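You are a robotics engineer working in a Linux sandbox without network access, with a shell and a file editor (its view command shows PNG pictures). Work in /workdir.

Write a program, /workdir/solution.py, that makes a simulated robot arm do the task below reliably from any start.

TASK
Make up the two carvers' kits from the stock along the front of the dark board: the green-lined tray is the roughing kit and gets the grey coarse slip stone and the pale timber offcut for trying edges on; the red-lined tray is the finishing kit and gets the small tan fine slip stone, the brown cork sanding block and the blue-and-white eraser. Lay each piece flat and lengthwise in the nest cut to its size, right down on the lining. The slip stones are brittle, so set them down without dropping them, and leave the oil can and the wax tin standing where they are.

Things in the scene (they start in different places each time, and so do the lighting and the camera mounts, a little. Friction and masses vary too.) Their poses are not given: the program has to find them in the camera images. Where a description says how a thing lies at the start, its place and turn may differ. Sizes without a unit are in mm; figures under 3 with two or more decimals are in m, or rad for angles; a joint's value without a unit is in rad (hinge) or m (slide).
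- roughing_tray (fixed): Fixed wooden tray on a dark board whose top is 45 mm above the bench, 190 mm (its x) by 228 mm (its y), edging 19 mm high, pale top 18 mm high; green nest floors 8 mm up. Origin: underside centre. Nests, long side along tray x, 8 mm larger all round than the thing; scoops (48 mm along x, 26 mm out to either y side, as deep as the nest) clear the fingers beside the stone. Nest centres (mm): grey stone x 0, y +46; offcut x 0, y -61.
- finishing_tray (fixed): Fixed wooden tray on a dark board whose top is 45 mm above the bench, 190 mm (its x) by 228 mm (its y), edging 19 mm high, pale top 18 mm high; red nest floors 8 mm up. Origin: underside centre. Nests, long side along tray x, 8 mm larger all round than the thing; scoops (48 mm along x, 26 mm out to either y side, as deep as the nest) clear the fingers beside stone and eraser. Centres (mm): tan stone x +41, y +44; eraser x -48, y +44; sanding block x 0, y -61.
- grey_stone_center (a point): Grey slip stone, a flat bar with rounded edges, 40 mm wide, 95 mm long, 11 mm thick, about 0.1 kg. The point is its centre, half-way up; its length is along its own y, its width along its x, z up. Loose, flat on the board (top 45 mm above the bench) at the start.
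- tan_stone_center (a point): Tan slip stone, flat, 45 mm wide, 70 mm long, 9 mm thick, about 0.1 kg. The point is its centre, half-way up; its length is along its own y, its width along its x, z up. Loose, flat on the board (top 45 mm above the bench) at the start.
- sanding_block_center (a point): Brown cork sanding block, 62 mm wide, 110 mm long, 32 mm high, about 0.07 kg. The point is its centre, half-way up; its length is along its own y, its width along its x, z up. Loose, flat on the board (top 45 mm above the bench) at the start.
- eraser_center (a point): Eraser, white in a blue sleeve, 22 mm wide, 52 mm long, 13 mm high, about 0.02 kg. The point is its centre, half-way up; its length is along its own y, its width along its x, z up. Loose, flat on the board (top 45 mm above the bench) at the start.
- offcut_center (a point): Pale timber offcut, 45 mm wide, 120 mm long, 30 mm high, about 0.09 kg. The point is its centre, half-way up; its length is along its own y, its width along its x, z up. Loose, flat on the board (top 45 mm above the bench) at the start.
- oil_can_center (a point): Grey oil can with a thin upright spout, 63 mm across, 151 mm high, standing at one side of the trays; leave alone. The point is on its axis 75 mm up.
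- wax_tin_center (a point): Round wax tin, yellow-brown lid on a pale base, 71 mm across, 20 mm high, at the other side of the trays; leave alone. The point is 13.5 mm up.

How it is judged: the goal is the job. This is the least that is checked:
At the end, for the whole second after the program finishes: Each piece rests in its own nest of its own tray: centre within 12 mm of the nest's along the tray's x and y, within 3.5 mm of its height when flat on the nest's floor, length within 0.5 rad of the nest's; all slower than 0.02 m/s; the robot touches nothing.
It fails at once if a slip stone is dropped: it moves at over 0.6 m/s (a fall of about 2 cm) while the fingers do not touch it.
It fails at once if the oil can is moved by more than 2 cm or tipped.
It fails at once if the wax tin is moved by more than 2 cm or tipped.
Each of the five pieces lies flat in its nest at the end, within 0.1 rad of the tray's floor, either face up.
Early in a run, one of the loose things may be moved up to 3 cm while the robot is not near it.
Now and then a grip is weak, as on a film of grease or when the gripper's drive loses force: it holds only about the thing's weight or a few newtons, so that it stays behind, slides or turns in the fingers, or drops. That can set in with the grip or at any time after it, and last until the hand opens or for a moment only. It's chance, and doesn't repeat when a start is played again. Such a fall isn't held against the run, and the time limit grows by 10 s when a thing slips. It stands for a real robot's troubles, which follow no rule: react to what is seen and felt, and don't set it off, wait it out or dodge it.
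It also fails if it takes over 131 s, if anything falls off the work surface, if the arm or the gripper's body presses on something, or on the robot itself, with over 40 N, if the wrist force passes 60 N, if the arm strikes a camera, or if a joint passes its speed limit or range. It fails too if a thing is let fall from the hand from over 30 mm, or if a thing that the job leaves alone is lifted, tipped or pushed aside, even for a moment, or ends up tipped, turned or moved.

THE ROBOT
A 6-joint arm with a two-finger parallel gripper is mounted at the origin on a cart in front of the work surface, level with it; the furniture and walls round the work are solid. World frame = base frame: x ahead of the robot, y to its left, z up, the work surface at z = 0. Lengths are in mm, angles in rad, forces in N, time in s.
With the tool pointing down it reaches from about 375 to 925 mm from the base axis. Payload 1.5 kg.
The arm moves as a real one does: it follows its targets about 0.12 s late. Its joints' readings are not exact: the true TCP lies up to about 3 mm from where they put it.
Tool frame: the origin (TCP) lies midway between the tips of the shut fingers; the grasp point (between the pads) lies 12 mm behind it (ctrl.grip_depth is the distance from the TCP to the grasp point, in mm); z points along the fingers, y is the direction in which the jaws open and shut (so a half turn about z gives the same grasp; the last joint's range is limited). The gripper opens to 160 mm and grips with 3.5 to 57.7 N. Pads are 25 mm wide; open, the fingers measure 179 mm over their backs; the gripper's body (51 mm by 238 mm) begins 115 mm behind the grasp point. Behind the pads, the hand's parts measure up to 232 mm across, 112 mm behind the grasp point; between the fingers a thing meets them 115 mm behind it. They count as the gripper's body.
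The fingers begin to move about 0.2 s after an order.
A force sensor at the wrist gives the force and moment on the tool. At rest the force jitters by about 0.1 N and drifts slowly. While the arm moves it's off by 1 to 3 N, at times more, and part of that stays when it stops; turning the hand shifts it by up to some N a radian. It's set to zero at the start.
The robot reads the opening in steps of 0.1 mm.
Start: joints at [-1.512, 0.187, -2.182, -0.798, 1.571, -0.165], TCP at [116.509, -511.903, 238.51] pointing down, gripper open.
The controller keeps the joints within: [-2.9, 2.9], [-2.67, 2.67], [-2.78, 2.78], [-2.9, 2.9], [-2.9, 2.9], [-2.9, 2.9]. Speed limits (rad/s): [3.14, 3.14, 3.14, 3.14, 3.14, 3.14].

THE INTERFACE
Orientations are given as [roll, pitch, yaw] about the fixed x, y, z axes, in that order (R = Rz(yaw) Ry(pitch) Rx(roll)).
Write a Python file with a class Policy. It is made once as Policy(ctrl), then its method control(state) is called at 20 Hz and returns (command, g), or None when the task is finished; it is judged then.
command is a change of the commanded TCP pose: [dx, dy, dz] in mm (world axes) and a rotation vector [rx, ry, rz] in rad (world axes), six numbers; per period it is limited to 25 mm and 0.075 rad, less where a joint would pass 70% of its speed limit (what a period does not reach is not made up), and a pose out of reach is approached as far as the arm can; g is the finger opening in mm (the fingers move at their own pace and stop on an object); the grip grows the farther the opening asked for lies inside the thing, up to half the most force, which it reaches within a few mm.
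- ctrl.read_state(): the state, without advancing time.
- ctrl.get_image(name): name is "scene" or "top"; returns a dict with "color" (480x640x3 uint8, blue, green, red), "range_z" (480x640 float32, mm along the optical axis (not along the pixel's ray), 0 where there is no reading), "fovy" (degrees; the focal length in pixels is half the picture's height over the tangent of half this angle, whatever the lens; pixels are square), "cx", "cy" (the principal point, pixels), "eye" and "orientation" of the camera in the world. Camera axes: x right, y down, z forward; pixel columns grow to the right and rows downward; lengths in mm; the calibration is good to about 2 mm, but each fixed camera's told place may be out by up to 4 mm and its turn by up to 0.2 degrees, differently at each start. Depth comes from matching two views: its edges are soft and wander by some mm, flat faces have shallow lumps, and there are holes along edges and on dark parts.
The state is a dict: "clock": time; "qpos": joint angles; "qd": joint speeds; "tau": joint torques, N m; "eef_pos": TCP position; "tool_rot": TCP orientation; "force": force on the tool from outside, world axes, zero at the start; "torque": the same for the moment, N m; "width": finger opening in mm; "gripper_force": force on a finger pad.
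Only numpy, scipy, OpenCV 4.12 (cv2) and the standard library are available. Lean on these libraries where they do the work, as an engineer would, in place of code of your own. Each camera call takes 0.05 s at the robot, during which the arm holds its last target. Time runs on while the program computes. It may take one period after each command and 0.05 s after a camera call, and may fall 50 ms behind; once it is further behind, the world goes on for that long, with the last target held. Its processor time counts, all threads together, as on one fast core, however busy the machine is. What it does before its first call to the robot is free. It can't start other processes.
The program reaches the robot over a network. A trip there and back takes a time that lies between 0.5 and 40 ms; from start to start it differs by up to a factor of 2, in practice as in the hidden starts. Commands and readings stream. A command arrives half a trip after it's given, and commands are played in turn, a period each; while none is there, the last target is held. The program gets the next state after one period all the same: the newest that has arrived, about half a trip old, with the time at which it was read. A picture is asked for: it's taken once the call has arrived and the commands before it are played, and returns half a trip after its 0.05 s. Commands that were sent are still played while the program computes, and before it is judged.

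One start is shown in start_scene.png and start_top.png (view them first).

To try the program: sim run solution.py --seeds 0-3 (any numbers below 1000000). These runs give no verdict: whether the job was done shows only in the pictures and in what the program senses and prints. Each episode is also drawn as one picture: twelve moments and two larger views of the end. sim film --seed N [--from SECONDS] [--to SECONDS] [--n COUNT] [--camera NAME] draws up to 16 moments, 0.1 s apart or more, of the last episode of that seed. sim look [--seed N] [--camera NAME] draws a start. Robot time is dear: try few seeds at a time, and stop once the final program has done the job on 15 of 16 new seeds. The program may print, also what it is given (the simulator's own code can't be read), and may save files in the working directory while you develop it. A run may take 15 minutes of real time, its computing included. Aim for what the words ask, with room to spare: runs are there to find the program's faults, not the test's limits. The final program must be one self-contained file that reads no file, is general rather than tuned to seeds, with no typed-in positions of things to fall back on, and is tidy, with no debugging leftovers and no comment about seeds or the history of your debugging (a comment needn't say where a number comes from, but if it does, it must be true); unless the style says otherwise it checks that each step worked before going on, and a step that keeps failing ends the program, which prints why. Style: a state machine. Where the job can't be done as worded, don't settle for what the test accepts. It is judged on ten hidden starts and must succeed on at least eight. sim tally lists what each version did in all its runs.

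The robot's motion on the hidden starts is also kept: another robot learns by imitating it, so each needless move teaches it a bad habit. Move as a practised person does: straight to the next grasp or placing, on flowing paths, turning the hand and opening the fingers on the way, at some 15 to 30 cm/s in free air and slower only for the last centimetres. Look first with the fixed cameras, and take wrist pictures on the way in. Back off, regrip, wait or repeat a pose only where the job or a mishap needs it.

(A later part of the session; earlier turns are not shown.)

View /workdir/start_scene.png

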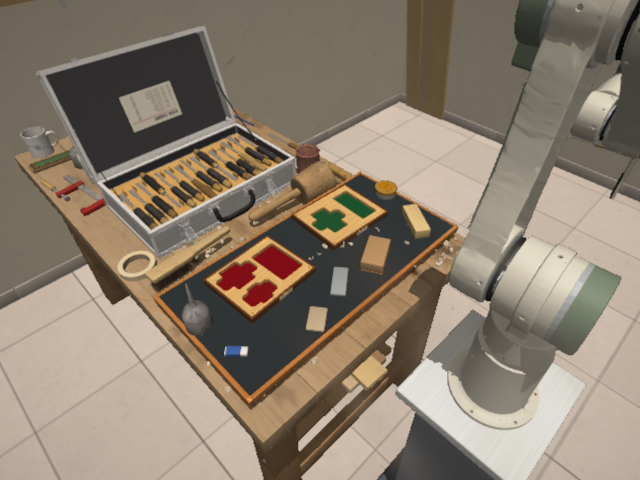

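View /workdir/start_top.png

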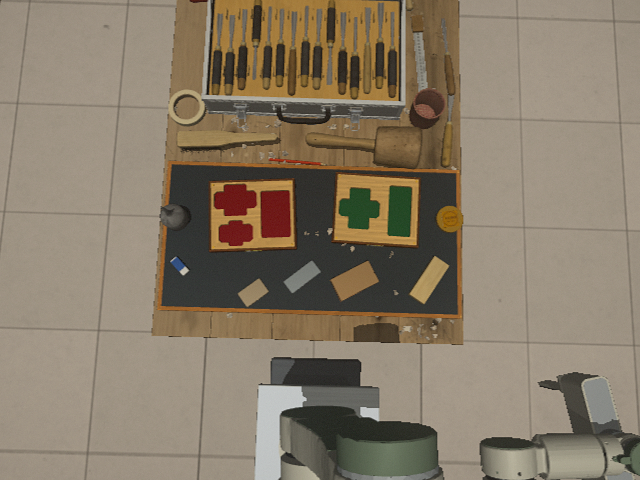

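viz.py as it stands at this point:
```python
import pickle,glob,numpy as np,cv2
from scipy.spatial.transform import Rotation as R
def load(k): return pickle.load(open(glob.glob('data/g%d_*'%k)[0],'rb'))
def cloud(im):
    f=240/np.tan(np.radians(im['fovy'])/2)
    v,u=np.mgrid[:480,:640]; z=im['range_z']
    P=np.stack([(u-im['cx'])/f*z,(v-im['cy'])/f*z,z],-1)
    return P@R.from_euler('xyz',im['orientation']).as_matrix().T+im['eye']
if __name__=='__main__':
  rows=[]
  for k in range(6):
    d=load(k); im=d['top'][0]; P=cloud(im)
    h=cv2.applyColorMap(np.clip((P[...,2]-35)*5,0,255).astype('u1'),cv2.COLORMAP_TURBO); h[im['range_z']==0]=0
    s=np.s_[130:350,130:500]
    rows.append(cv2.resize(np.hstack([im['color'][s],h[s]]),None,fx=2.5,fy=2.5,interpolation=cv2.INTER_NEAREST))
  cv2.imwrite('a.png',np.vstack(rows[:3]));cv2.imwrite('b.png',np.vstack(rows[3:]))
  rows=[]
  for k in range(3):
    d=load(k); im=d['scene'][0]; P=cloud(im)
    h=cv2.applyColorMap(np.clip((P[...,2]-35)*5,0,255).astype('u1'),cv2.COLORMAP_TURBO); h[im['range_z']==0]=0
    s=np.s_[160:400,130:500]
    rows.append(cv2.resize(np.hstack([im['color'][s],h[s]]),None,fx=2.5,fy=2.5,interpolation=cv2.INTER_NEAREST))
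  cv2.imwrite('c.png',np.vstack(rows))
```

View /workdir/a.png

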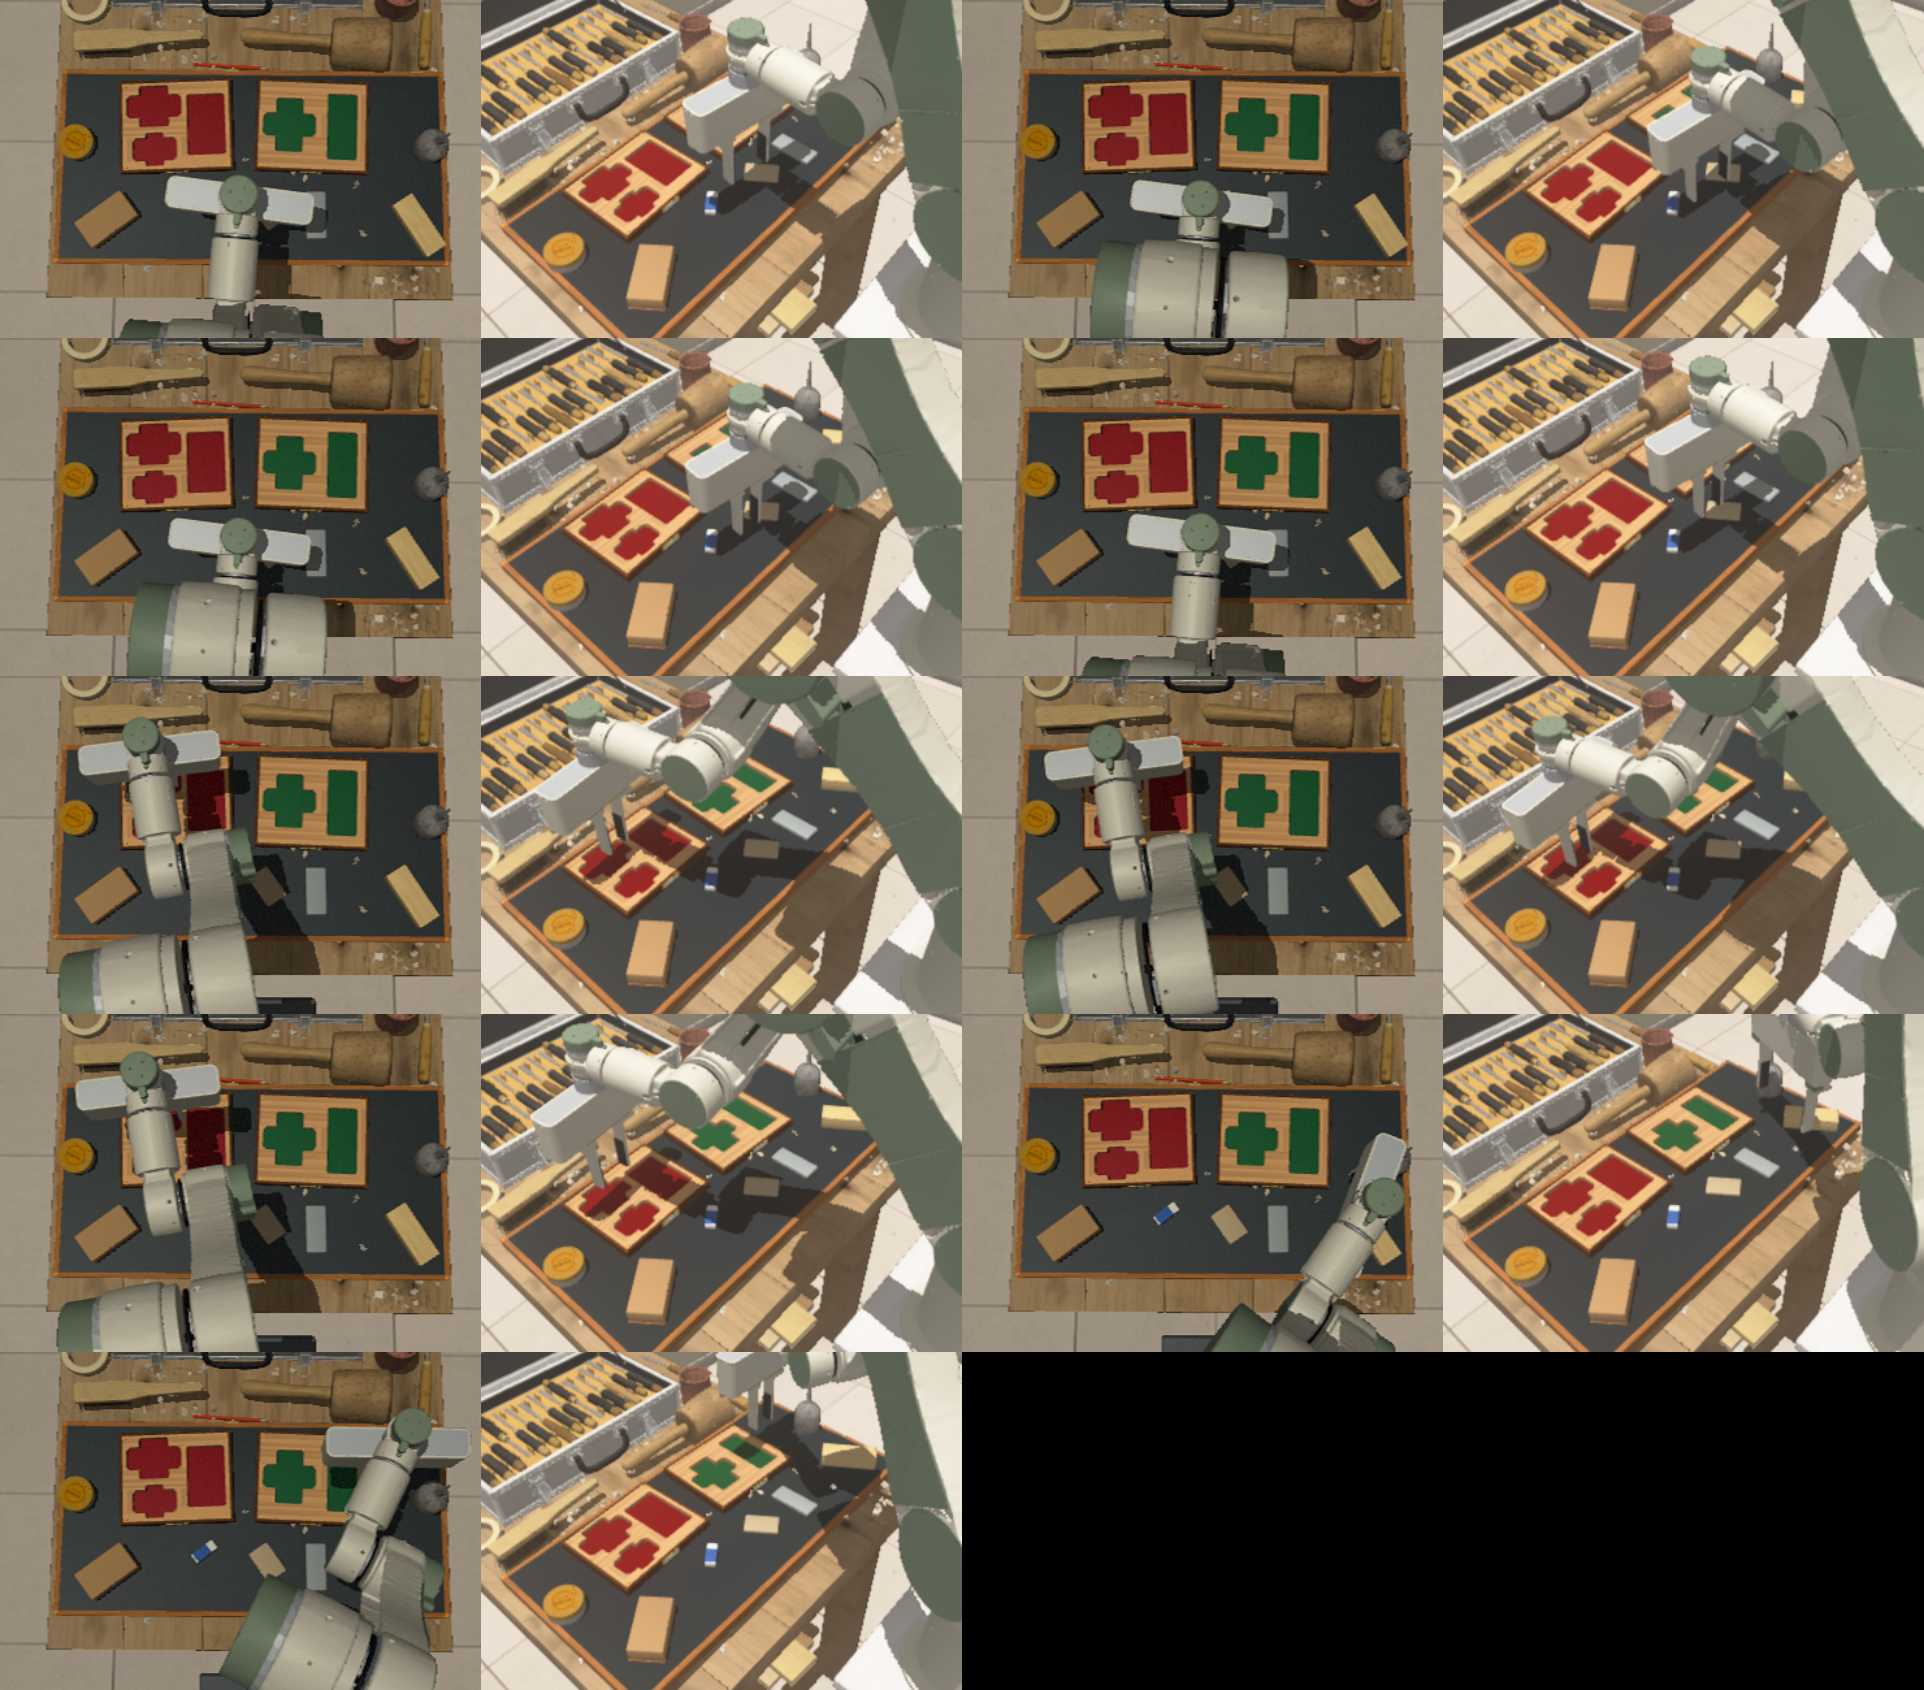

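```bash
cd /workdir; cat > p1.py <<'E'
"""Make up the two carvers' kits: lay five loose pieces in the nests of two trays.

Lengths are in mm, angles in rad. A pose is [x, y, z, roll, pitch, yaw]. A piece's frame has x
along its length and z up; the hand's has y across the jaws and z back up the fingers.
"""
from dataclasses import dataclass
from itertools import product

import cv2
import numpy as np
from scipy.optimize import differential_evolution, least_squares, linear_sum_assignment
from scipy.spatial.transform import Rotation

cv2.setNumThreads(1)

# The scene, from the task's description.
BOARD_Z = 45.0
FLOOR_Z = BOARD_Z + 8
RIM_Z = BOARD_Z + 18
TRAY_SIZE = np.array([190.0, 228.0])
NEST_PLAY = 8.0
SCOOP_LENGTH, SCOOP_REACH = 48.0, 26.0
CAN_RADIUS, CAN_HEIGHT = 31.5, 151.0
TIN_RADIUS, TIN_HEIGHT = 35.5, 20.0
KITS = {  # lining: (piece, its length, width and height, nest centre, has scoops)
    "green": [("grey stone", (95, 40, 11), (0, 46), True),
              ("offcut", (120, 45, 30), (0, -61), False)],
    "red": [("tan stone", (70, 45, 9), (41, 44), True),
            ("eraser", (52, 22, 13), (-48, 44), True),
            ("sanding block", (110, 62, 32), (0, -61), False)],
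}

UP = np.array([0.0, 0.0, 1.0])
CORNERS = np.array([[1, 1], [-1, 1], [-1, -1], [1, -1]]) / 2


class GiveUp(Exception):
    """A step has failed for good; the message says why."""


# ---------------------------------------------------------------- geometry

def matrix(pose):
    return Rotation.from_euler("xyz", np.asarray(pose)[..., 3:]).as_matrix()


def pose_of(position, rotation):
    return np.r_[position, Rotation.from_matrix(rotation).as_euler("xyz")]


def flat_pose(xy, z, yaw):
    return np.array([xy[0], xy[1], z, 0.0, 0.0, yaw])


def to_world(pose, points):
    """Points (k, 3) given in one pose's frame or in those of n poses: (k, 3) or (n, k, 3)."""
    return points @ np.swapaxes(matrix(pose), -1, -2) + pose[..., None, :3]


def half_turn_near(yaw, other):
    """The yaw, give or take half turns, that is closest to the other."""
    return other + (yaw - other + np.pi / 2) % np.pi - np.pi / 2


def rectangle(size, centre=(0, 0), z=0.0):
    return np.c_[CORNERS * size[:2] + centre, np.full(4, z)]


def grid(xs, ys, z):
    return np.array(list(product(xs, ys, [z])), float)


def outline(size, count):
    """Points along the four sides of a rectangle, clear of its corners, and outward normals."""
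    normals = np.repeat([[1, 0, 0], [0, 1, 0], [-1, 0, 0], [0, -1, 0]], count, axis=0)
    along = np.cross(UP, normals) * np.tile(np.linspace(-0.8, 0.8, count), 4)[:, None]
    return (normals + along) * [size[0] / 2, size[1] / 2, 0], normals


def best_pose(score, guess, reach, rounds=22):
    """The best-scoring pose within reach of the guess; score takes many poses at once."""
    free = np.flatnonzero(reach)

    def poses(steps):
        result = np.tile(guess, (steps.shape[1], 1))
        result[:, free] += steps.T * np.asarray(reach)[free]
        return result

    found = differential_evolution(
        lambda steps: -score(poses(steps)), [(-1, 1)] * len(free), x0=np.zeros(len(free)),
        popsize=12, maxiter=rounds, mutation=(0.4, 0.9), recombination=0.8, tol=0.002,
        vectorized=True, updating="deferred", polish=False, rng=0)
    return poses(found.x[:, None])[0]


def largest_blob(mask):
    count, labels, stats, _ = cv2.connectedComponentsWithStats(mask.astype(np.uint8))
    if count < 2:
        return np.zeros(mask.shape, bool)
    return labels == 1 + np.argmax(stats[1:, cv2.CC_STAT_AREA])


def opened(mask, pixels):
    kernel = cv2.getStructuringElement(cv2.MORPH_ELLIPSE, (pixels, pixels))
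    return cv2.morphologyEx(mask.astype(np.uint8), cv2.MORPH_OPEN, kernel) > 0


def bounding_box(xy):
    """Centre, (length, width) and yaw of the least rectangle round the points."""
    centre, size, degrees = cv2.minAreaRect(xy.astype(np.float32))
    yaw = np.radians(degrees) + (np.pi / 2 if size[1] > size[0] else 0)
    return np.array(centre), np.sort(size)[::-1], half_turn_near(yaw, 0)


# ---------------------------------------------------------------- what is on the board

class Piece:
    def __init__(self, name, size, nest_centre, scoops):
        self.name = name
        self.flat_size = np.array(size, float)
        self.size = self.flat_size      # as it lies: width and height swap when on its side
        self.nest_centre = nest_centre
        self.scoops = scoops
        self.pose = None
        self.nest = None                # its pose when seated
        self.colours = {}               # per camera: the colours of its top face
        self.seated = False
        self.tries = 0

    def cutouts(self):
        """Sizes of the rectangles that make up its nest."""
        nest = self.flat_size[:2] + 2 * NEST_PLAY
        scoop = np.array([SCOOP_LENGTH, nest[1] + 2 * SCOOP_REACH])
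        return [nest, scoop] if self.scoops else [nest]

    def corners(self, pose):
        half = self.size[2] / 2
        return to_world(pose, np.r_[rectangle(self.size, z=half), rectangle(self.size, z=-half)])

    def overhang(self, pose):
        """How far it would reach beyond its nest's walls in this pose; negative if inside."""
        local = (self.corners(pose) - self.nest[:3]) @ matrix(self.nest)
        return (np.abs(local[:, :2]) - self.cutouts()[0] / 2).max()


class Terrain:
    """A height map of the board and of what stands on it."""
    CELL = 2.0

    def __init__(self, board):
        self.origin = board.min(axis=0) - 150
        self.z = np.zeros(tuple(self.cells(board.max(axis=0) + 150))[::-1], np.float32)
        self.paint(board, BOARD_Z)

    def cells(self, points):
        return np.rint((points[..., :2] - self.origin) / self.CELL).astype(np.int32)

    def paint(self, points, z):
        cv2.fillConvexPoly(self.z, cv2.convexHull(self.cells(points)), float(z))

    def paint_disc(self, centre, radius, z):
        cv2.circle(self.z, self.cells(centre).tolist(), int(radius / self.CELL), float(z), -1)

    def at(self, points):
        cells = self.cells(points)
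        return self.z[cells[..., 1].clip(0, self.z.shape[0] - 1),
                      cells[..., 0].clip(0, self.z.shape[1] - 1)]


# ---------------------------------------------------------------- pictures

@dataclass
class Camera:
    """What has been learnt about a fixed camera."""
    name: str
    fix: np.ndarray                     # shift and turn that correct its told pose
    depth_gain: float = 1.0
    window: tuple = (0, 0, 640, 480)    # the part of the picture that shows the board


class View:
    """One picture, cut to the board, with its pixels placed in the world."""

    def __init__(self, camera, image):
        left, top, width, height = camera.window
        cut = np.s_[top:top + height, left:left + width]
        self.name = camera.name
        self.focal = image["color"].shape[0] / 2 / np.tan(np.radians(image["fovy"]) / 2)
        self.centre = np.array([image["cx"] - left, image["cy"] - top])
        self.eye = image["eye"] + camera.fix[:3]
        self.axes = (Rotation.from_rotvec(camera.fix[3:])
                     * Rotation.from_euler("xyz", image["orientation"])).as_matrix()
        self.colour = image["color"][cut].astype(np.float32)
        self.brightness = cv2.max(cv2.max(self.colour[..., 0], self.colour[..., 1]),
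                                  self.colour[..., 2])
        self.tint = tint(cv2.GaussianBlur(self.colour, (3, 3), 0.6))
        columns, rows = np.meshgrid(np.arange(width), np.arange(height))
        self.rays = self.rays_through(np.dstack([columns, rows])).astype(np.float32)
        depth = image["range_z"][cut] * np.float32(camera.depth_gain)
        weight = cv2.blur((depth > 0).astype(np.float32), (3, 3))
        depth = cv2.blur(depth, (3, 3)) / np.maximum(weight, 1e-3)    # a hole lands at the eye
        self.points = self.eye.astype(np.float32) + self.rays * depth[..., None]
        self.height = np.ascontiguousarray(self.points[..., 2])

    def rays_through(self, pixels):
        return (pixels - self.centre) @ (self.axes[:, :2].T / self.focal) + self.axes[:, 2]

    def on_plane(self, rays, z):
        return self.eye + rays * ((z - self.eye[2]) / rays[..., 2])[..., None]

    def project(self, points):
        local = (points - self.eye) @ self.axes
        return (local[..., :2] * (self.focal / local[..., 2:]) + self.centre).astype(np.float32)

    def sample(self, layers, points):
        """The layers' values where the world points (n, k, 3) appear."""
        return cv2.remap(layers, self.project(points), None, cv2.INTER_LINEAR,
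                         borderMode=cv2.BORDER_REPLICATE)


def tint(colour):
    """Blue and red against green, on a log scale: nearly the same in light and in shadow."""
    log = np.log(colour + np.float32(6))
    return log[..., ::2] - log[..., 1:2]


def likeness(view, piece):
    """Per pixel, from 0 to 1: how like the piece's colours it is."""
    if view.name not in piece.colours:
        return np.ones_like(view.height)
    result = np.zeros_like(view.height)
    for colour in piece.colours[view.name]:
        off = (view.tint - tint(colour)) / 0.16
        match = 1 / (1 + (off[..., 0] ** 2 + off[..., 1] ** 2) ** 2)
        result = np.maximum(result, match * (view.brightness > 0.28 * colour.max()))
    return result


class BoxMatch:
    """Scores poses of a piece against one view, by its edges, colour and height."""
    STEP = 2.2      # an edge's contrast is taken this far to either side of it
    SIDE = 6        # samples per side

    def __init__(self, view, piece, guess, slack=0.0):
        self.view = view
        size = piece.size
        rim, self.normals = outline(size, self.SIDE)
        top = rim + UP * size[2] / 2
        facing = self.normals @ ((view.eye - guess[:3]) @ matrix(guess)) > 0
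        edges = np.r_[top, top - np.outer(facing, UP) * size[2]]
        across = np.r_[self.normals, self.normals] * self.STEP
        face = np.r_[top - self.normals * 4.5, grid([-size[0] / 4, 0, size[0] / 4], [0], size[2] / 2)]
        self.model = np.r_[edges - across, edges + across, face]
        self.cuts = [len(edges), 2 * len(edges)]
        ceiling = piece.corners(guess)[:, 2].max() + 22 + slack
        clear = cv2.erode((view.height < ceiling).astype(np.float32), np.ones((3, 3)))
        self.layers = cv2.merge([*cv2.split(view.colour), clear])
        self.face_layers = cv2.merge([likeness(view, piece), view.height, clear])

    def evidence(self, poses):
        """(value from 0 to 1, visibility) per sample, for the edges, the colour and the height."""
        points = to_world(poses, self.model)
        rim, face = points[:, :self.cuts[1]], points[:, self.cuts[1]:]
        inner, outer = np.split(self.view.sample(self.layers, rim), 2, axis=1)
        step = np.abs(inner - outer)
        contrast = np.sqrt((step[..., 0] + step[..., 1] + step[..., 2]) / 300)
        like, height, clear = np.moveaxis(self.view.sample(self.face_layers, face), -1, 0)
        level = 1 / (1 + ((height - face[..., 2]) / 7) ** 2)
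        return (contrast, inner[..., 3] * outer[..., 3]), (like, clear), (level, clear)

    def __call__(self, poses):
        edge, colour, level = ((value * seen + 0.4 * (1 - seen)).mean(axis=1)
                               for value, seen in self.evidence(poses))
        return edge + 0.4 * colour + 0.3 * level

    def quality(self, pose):
        """The share of the piece that is in sight, and how well that part fits, from 0 to 1."""
        (contrast, edge_seen), (like, seen), (level, _) = self.evidence(pose[None])
        edged = (contrast.reshape(2, -1).max(axis=0) > 0.3)
        edge_seen = edge_seen.reshape(2, -1).min(axis=0) + 1e-6
        return edge_seen.mean(), min(np.average(edged, weights=edge_seen),
                                     np.average(like, weights=seen + 1e-6) / 0.9,
                                     np.average(level, weights=seen + 1e-6) / 0.9)


@dataclass
class Sighting:
    pose: np.ndarray
    visible: float
    fit: float

    @property
    def good(self):
        return self.visible > 0.55 and self.fit > 0.68


def fit_piece(views, piece, guess, reach, rounds=22):
    """Fit the piece to the views, within reach of the guess."""
    matches = [BoxMatch(view, piece, guess, reach[2]) for view in views]
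    pose = best_pose(lambda poses: sum(match(poses) for match in matches), guess, reach, rounds)
    visible, fit = np.array([match.quality(pose) for match in matches]).T
    return Sighting(pose, visible.max(), np.average(fit, weights=visible ** 2))


def fit_tray(view, pieces, guess, reach):
    """Fit a tray by the step in brightness from its pale top down into its nests."""
    points, normals = [], []
    for piece in pieces:
        cutouts = piece.cutouts()
        for size in cutouts:
            rim, out = outline(size, 8)
            bare = np.all([(np.abs(rim + 5 * out)[:, :2] > other / 2 + 3).any(axis=1)
                           for other in cutouts], axis=0)
            points.append(rim[bare] + [*piece.nest_centre, 0])
            normals.append(out[bare])
    points, normals = np.concatenate(points), np.concatenate(normals) * BoxMatch.STEP
    model = np.r_[points + normals, points - normals]
    grey = cv2.cvtColor(view.colour, cv2.COLOR_BGR2GRAY)

    def score(poses):
        pale, nest = np.split(view.sample(grey, to_world(poses, model)), 2, axis=1)
        return (pale - nest).mean(axis=1)

    return best_pose(score, guess, reach)


# ---------------------------------------------------------------- the model of the scene

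class Scene:
    """Finds everything in a first pair of pictures, then keeps track of the pieces."""
    NEAR = (7, 7, 0, 0, 0, 0.12)        # search range round a flat pose that is roughly known
    WIDE = (12, 12, 0, 0, 0, 0.3)
    FREE = (12, 12, 9, 0.55, 0.55, 0.35)

    def __init__(self, images):
        self.cameras = {name: Camera(name, np.zeros(6)) for name in images}
        self.kits = {lining: [Piece(*row) for row in rows] for lining, rows in KITS.items()}
        self.pieces = [piece for kit in self.kits.values() for piece in kit]
        self.board = self.find_board(self.view("top", images["top"]))
        for name, image in images.items():
            self.frame_board(name, image)
        top, side = self.level(images)
        self.trays = {lining: self.find_tray(top, lining) for lining in KITS}
        self.find_bystanders(top)
        self.find_pieces(top)
        self.register(top, side)
        views = self.level(images)
        self.find_bystanders(views[0])
        for lining, kit in self.kits.items():
            tray = self.trays[lining]
            for piece in kit:
                centre = to_world(tray, np.array([[*piece.nest_centre, 0]]))[0]
                piece.nest = flat_pose(centre, FLOOR_Z + piece.size[2] / 2,
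                                       half_turn_near(tray[5], 0))
                for view in views:
                    self.learn_colours(view, piece)

    def view(self, name, image):
        return View(self.cameras[name], image)

    @staticmethod
    def find_board(view):
        level = np.abs(view.height - BOARD_Z) < 14
        grey = np.abs(view.tint).max(axis=-1) < 0.3
        mask = largest_blob(opened(level & grey, 3))
        if mask.sum() < 5000:
            raise GiveUp("the dark board is not in sight")
        centre, size, yaw = bounding_box(view.on_plane(view.rays[mask], BOARD_Z)[:, :2])
        return to_world(flat_pose(centre, BOARD_Z, yaw), rectangle(size + 12))[:, :2]

    def frame_board(self, name, image):
        camera = self.cameras[name]
        space = np.array([[*xy, z] for xy in self.board for z in (0, BOARD_Z + CAN_HEIGHT / 2)])
        corners = self.view(name, image).project(space)
        low = np.maximum(corners.min(axis=0) - 6, 0).astype(int)
        high = np.minimum(corners.max(axis=0) + 6, camera.window[2:]).astype(int)
        camera.window = (*low, *(high - low))

    def over_board(self, view, margin=0.0):
        """Mask of the pixels that look at the board, grown by the margin."""
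        centre, size, yaw = bounding_box(self.board)
        corners = to_world(flat_pose(centre, BOARD_Z, yaw), rectangle(size + 2 * margin))
        mask = np.zeros(view.height.shape, np.uint8)
        return cv2.fillConvexPoly(mask, np.rint(view.project(corners)).astype(np.int32), 1) > 0

    def level(self, images):
        """Scale each camera's depth so that the board comes out at its known height."""
        views = []
        for name, image in images.items():
            view = self.view(name, image)
            bare = self.over_board(view, -15) & (np.abs(view.height - BOARD_Z) < 12)
            bare &= view.brightness < np.percentile(view.brightness[bare], 75)
            self.cameras[name].depth_gain *= ((view.eye[2] - BOARD_Z)
                                              / (view.eye[2] - np.median(view.height[bare])))
            views.append(self.view(name, image))
        return views

    def find_tray(self, view, lining):
        """The tray's pose at rim height, from the patches of lining in its nests."""
        blue, red = view.tint[..., 0], view.tint[..., 1]
        lined = (red < -0.35) & (blue < -0.1) if lining == "green" else (red > 0.8) & (blue > -0.3)
        mask = opened(lined & self.over_board(view) & (np.abs(view.height - FLOOR_Z) < 14), 5)
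        count, labels, stats, _ = cv2.connectedComponentsWithStats(mask.astype(np.uint8))
        kit = self.kits[lining]
        if count <= len(kit):
            raise GiveUp(f"the {lining} tray's nests are not all in sight")
        patches = [view.on_plane(view.rays[labels == 1 + label], (FLOOR_Z + RIM_Z) / 2)[:, :2]
                   for label in np.argsort(-stats[1:, cv2.CC_STAT_AREA])[:len(kit)]]
        seen = np.array([complex(*patch.mean(axis=0)) for patch in patches])
        nests = np.array([complex(*piece.nest_centre) for piece in kit])
        shapes = [np.sort(np.max(piece.cutouts(), axis=0)) for piece in kit]
        unlike = [[np.abs(np.sort(bounding_box(patch)[1]) - shape).sum() for patch in patches]
                  for shape in shapes]
        seen = seen[linear_sum_assignment(unlike)[1]]
        yaw = np.angle(np.vdot(nests - nests.mean(), seen - seen.mean()))
        centre = seen.mean() - nests.mean() * np.exp(1j * yaw)
        guess = flat_pose((centre.real, centre.imag), RIM_Z, yaw)
        return fit_tray(view, kit, guess, (5, 5, 0, 0, 0, 0.06))

    def find_bystanders(self, view):
        """The oil can is the one tall thing on the board; the wax tin's lid is deep yellow."""
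        tall = (view.height > BOARD_Z + 50) & (view.height < BOARD_Z + CAN_HEIGHT)
        grey = np.abs(view.tint).max(axis=-1) < 0.3
        inside = np.all((view.points[..., :2] > self.board.min(axis=0))
                        & (view.points[..., :2] < self.board.max(axis=0)), axis=-1)
        can = largest_blob(opened(tall & grey & inside, 5))
        lid_z = BOARD_Z + TIN_HEIGHT
        yellow = (view.tint[..., 0] < -1.0) & (np.abs(view.height - lid_z) < 14)
        tin = largest_blob(opened(yellow & inside, 7))
        if not can.any() or not tin.any():
            raise GiveUp("the oil can and the wax tin are not both in sight")
        self.can = np.array(cv2.minEnclosingCircle(view.points[can][:, :2].copy())[0])
        self.tin = view.on_plane(view.rays[tin], lid_z)[:, :2].mean(axis=0)

    def find_pieces(self, view):
        """Tell the five bright things on the bare board apart by size, height and colour."""
        bare = self.over_board(view, -4) & (self.terrain(pieces=[], grow=8).at(view.points) <= BOARD_Z)
        dark = np.median(view.brightness[bare])
        mask = opened(bare & (view.brightness > 1.55 * dark), 5)
        count, labels = cv2.connectedComponents(mask.astype(np.uint8))
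        boxes, costs = [], []
        for label in range(1, count):
            blob = labels == label
            height = np.median(view.height[blob])
            centre, size, yaw = bounding_box(view.on_plane(view.rays[blob], height)[:, :2])
            warm = np.median(view.tint[blob][:, 1] - view.tint[blob][:, 0]) > 0.25
            boxes.append((centre, yaw))
            costs.append([np.abs(np.r_[size, height - BOARD_Z] - piece.size).sum()
                          + 15 * (warm == (piece.name in ("grey stone", "eraser")))
                          for piece in self.pieces])
        if len(boxes) < len(self.pieces):
            raise GiveUp(f"only {len(boxes)} loose pieces are in sight")
        for row, column in zip(*linear_sum_assignment(costs)):
            piece, (centre, yaw) = self.pieces[column], boxes[row]
            guess = flat_pose(centre, BOARD_Z + piece.size[2] / 2, yaw)
            sighting = fit_piece([view], piece, guess, self.WIDE)
            if not sighting.good:
                raise GiveUp(f"nothing on the board fits the {piece.name}")
            piece.pose = sighting.pose

    def register(self, top, side):
        """Correct both cameras' poses as little as makes them agree on where things are."""
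        marks = rectangle(TRAY_SIZE / 2)
        pairs = [(to_world(tray, marks),
                  to_world(fit_tray(side, self.kits[lining], tray, (14, 14, 0, 0, 0, 0.03)), marks))
                 for lining, tray in self.trays.items()]
        for piece in self.pieces:
            sighting = fit_piece([side], piece, piece.pose, (14, 14, 0, 0, 0, 0.06))
            if sighting.good:
                pairs.append((piece.pose[None, :3], sighting.pose[None, :3]))
        in_top, in_side = (np.concatenate(points) for points in zip(*pairs))

        def corrected(view, fix, points):
            rays = Rotation.from_rotvec(fix[3:]).apply(points - view.eye)
            eye = view.eye + fix[:3]
            return (eye + rays * ((points[:, 2] - eye[2]) / rays[:, 2])[:, None])[:, :2]

        spread = np.tile([2.0, 2.0, 2.0, 0.0017, 0.0017, 0.0017], 2)

        def residuals(steps):
            fix = steps * spread
            apart = corrected(top, fix[:6], in_top) - corrected(side, fix[6:], in_side)
            return np.r_[apart.ravel() / 0.8, steps]

        fix = least_squares(residuals, np.zeros(12), loss="soft_l1", f_scale=2).x * spread
        self.cameras[top.name].fix, self.cameras[side.name].fix = fix[:6], fix[6:]
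        for pose in [*self.trays.values(), *(piece.pose for piece in self.pieces)]:
            pose[:2] = corrected(top, fix[:6], pose[None, :3])[0]
            pose[5] += fix[5]

    @staticmethod
    def learn_colours(view, piece):
        length, width, height = piece.size
        face = grid(np.linspace(-1, 1, 12) * (length / 2 - 5),
                    np.linspace(-1, 1, 3) * (width / 2 - 7), height / 2)
        samples = view.sample(view.colour, to_world(piece.pose[None], face))[0]
        by_warmth = samples[np.argsort(samples[:, 2] / samples[:, 0])]
        piece.colours[view.name] = [np.median(part, axis=0) for part in np.split(by_warmth, 3)[::2]]

    def terrain(self, pieces, grow=0.0):
        """The height map with the given pieces on it, outlines grown by some mm."""
        terrain = Terrain(self.board)
        for lining, tray in self.trays.items():
            terrain.paint(to_world(tray, rectangle(TRAY_SIZE + 2 * grow)), RIM_Z + 0.5)
            for piece in self.kits[lining]:
                for size in piece.cutouts():
                    terrain.paint(to_world(tray, rectangle(size - 2 * grow, piece.nest_centre)),
                                  FLOOR_Z)
        for piece in sorted(pieces, key=lambda piece: piece.pose[2]):
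            top = to_world(piece.pose, rectangle(piece.size + 2 * grow, z=piece.size[2] / 2))
            terrain.paint(top, top[:, 2].max())
        terrain.paint_disc(self.tin, TIN_RADIUS + 8 + grow, BOARD_Z + TIN_HEIGHT + 10)
        terrain.paint_disc(self.can, CAN_RADIUS + 10 + grow, BOARD_Z + 0.7 * CAN_HEIGHT)
        terrain.paint_disc(self.can, 18 + grow, BOARD_Z + CAN_HEIGHT + 8)
        return terrain

    def terrain_round(self, piece, grow=0.0):
        return self.terrain([other for other in self.pieces if other is not piece], grow)
E
cat > t3.py <<'E'
from viz import load; import p1,time,numpy as np,cv2
from p1 import *
np.set_printoptions(precision=2,suppress=True,linewidth=200)
def draw(v,S,s=3):
    im=cv2.resize(v.colour.astype('u1'),None,fx=s,fy=s,interpolation=cv2.INTER_CUBIC)
    def poly(P,c): cv2.polylines(im,[np.rint(((v.project(P)+.5)*s-.5)*16).astype('i4')],True,c,1,cv2.LINE_AA,4)
    for p in S.pieces: poly(p.corners(p.pose)[:4],(255,0,255))
    for l,t in S.trays.items():
        for p in S.kits[l]:
            for c in p.cutouts(): poly(to_world(t,rectangle(c,p.nest_centre)),(255,255,0))
    a=np.linspace(0,6.28,20)
    poly(np.c_[S.tin+35.5*np.c_[np.cos(a),np.sin(a)],65+0*a],(0,255,0))
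    poly(np.c_[S.can+31.5*np.c_[np.cos(a),np.sin(a)],45+0*a],(0,255,0)); poly(np.array([[*S.can,45],[*S.can,196]]),(0,255,0))
    return im
def tile(ims,n):
    H=max(i.shape[0] for i in ims);W=max(i.shape[1] for i in ims)
    ims=[np.pad(i,((0,H-i.shape[0]),(0,W-i.shape[1]),(0,0))) for i in ims]
    while len(ims)%n: ims.append(0*ims[0])
    return np.vstack([np.hstack(ims[i:i+n]) for i in range(0,len(ims),n)])
if __name__=='__main__':
  out=[]
  for k in range(6):
    d=load(k); t=time.process_time()
    S=Scene({c:d[c][0] for c in('top','scene')}); print(k,'t',time.process_time()-t,'can',S.can,'tin',S.tin,S.board.min(0),S.board.max(0))
    for c in S.cameras.values(): print('  ',c.name,c.fix[:3],c.fix[3:]*1000,c.depth_gain)
    t=time.process_time();V=[S.view(c,d[c][1]) for c in('top','scene')];print('  view',time.process_time()-t)
    for p in S.pieces:
        r=[]
        for v in V:
            t=time.process_time();s=fit_piece([v],p,p.pose+[3,-2,0,0,0,.04],S.NEAR); r+=[(s.pose-p.pose)[[0,1,5]],'%.2f %.2f %.3f'%(s.visible,s.fit,time.process_time()-t)]
        print('  %14s'%p.name,p.pose[[0,1,5]],p.nest[[0,1,5]],*r)
    if k in(0,4,5): out+=[draw(v,S,2.6) for v in V]
  cv2.imwrite('a.png',tile(out,2))
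E
OMP_NUM_THREADS=1 python3 t3.py
```

View /workdir/a.png

```text
0 t 0.26014849000000007 can [554.17 391.61] tin [ 611.95 -323.81] [ 337.34 -354.28] [727.14 424.01]
   top [ 0.51 -0.68 -0.89] [-0.76 -0.43  0.44] 0.9948785405638252
   scene [-0.51  0.68  0.54] [-0.61  1.51 -0.48] 0.9985800098032176
  view 0.0071494469999999755
      grey stone [411.8  325.24  -0.36] [606.12 -89.27   0.07] [ 0.08 -0.22  0.01] 1.00 0.88 0.008 [-1.23 -0.19  0.  ] 1.00 1.00 0.010
          offcut [ 432.66 -126.96    1.47] [ 613.54 -196.01    0.07] [-0.09  0.21  0.  ] 1.00 0.73 0.007 [ 0.14  0.86 -0.01] 1.00 0.91 0.009
       tan stone [436.28  59.15  -0.15] [645.26 212.72   0.14] [-0.08 -0.14 -0.02] 1.00 0.89 0.007 [-0.38  0.53 -0.02] 1.00 1.00 0.008
          eraser [463.29 137.78   1.23] [557.15 200.18   0.14] [ 0.02 -0.25 -0.  ] 1.00 0.68 0.008 [-0.31  0.77 -0.05] 1.00 0.82 0.008
   sanding block [ 421.02 -258.37   -0.31] [619.47 102.99   0.14] [-0.17 -0.15  0.01] 1.00 0.72 0.008 [ 0.09  1.26 -0.01] 1.00 0.75 0.009
Traceback (most recent call last):
  File "/workdir/t3.py", line 24, in <module>
    S=Scene({c:d[c][0] for c in('top','scene')}); print(k,'t',time.process_time()-t,'can',S.can,'tin',S.tin,S.board.min(0),S.board.max(0))
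  File "/workdir/p1.py", line 345, in __init__
    self.find_pieces(top)
    ~~~~~~~~~~~~~~~~^^^^^
  File "/workdir/p1.py", line 458, in find_pieces
    raise GiveUp(f"nothing on the board fits the {piece.name}")
p1.GiveUp: nothing on the board fits the sanding block
```

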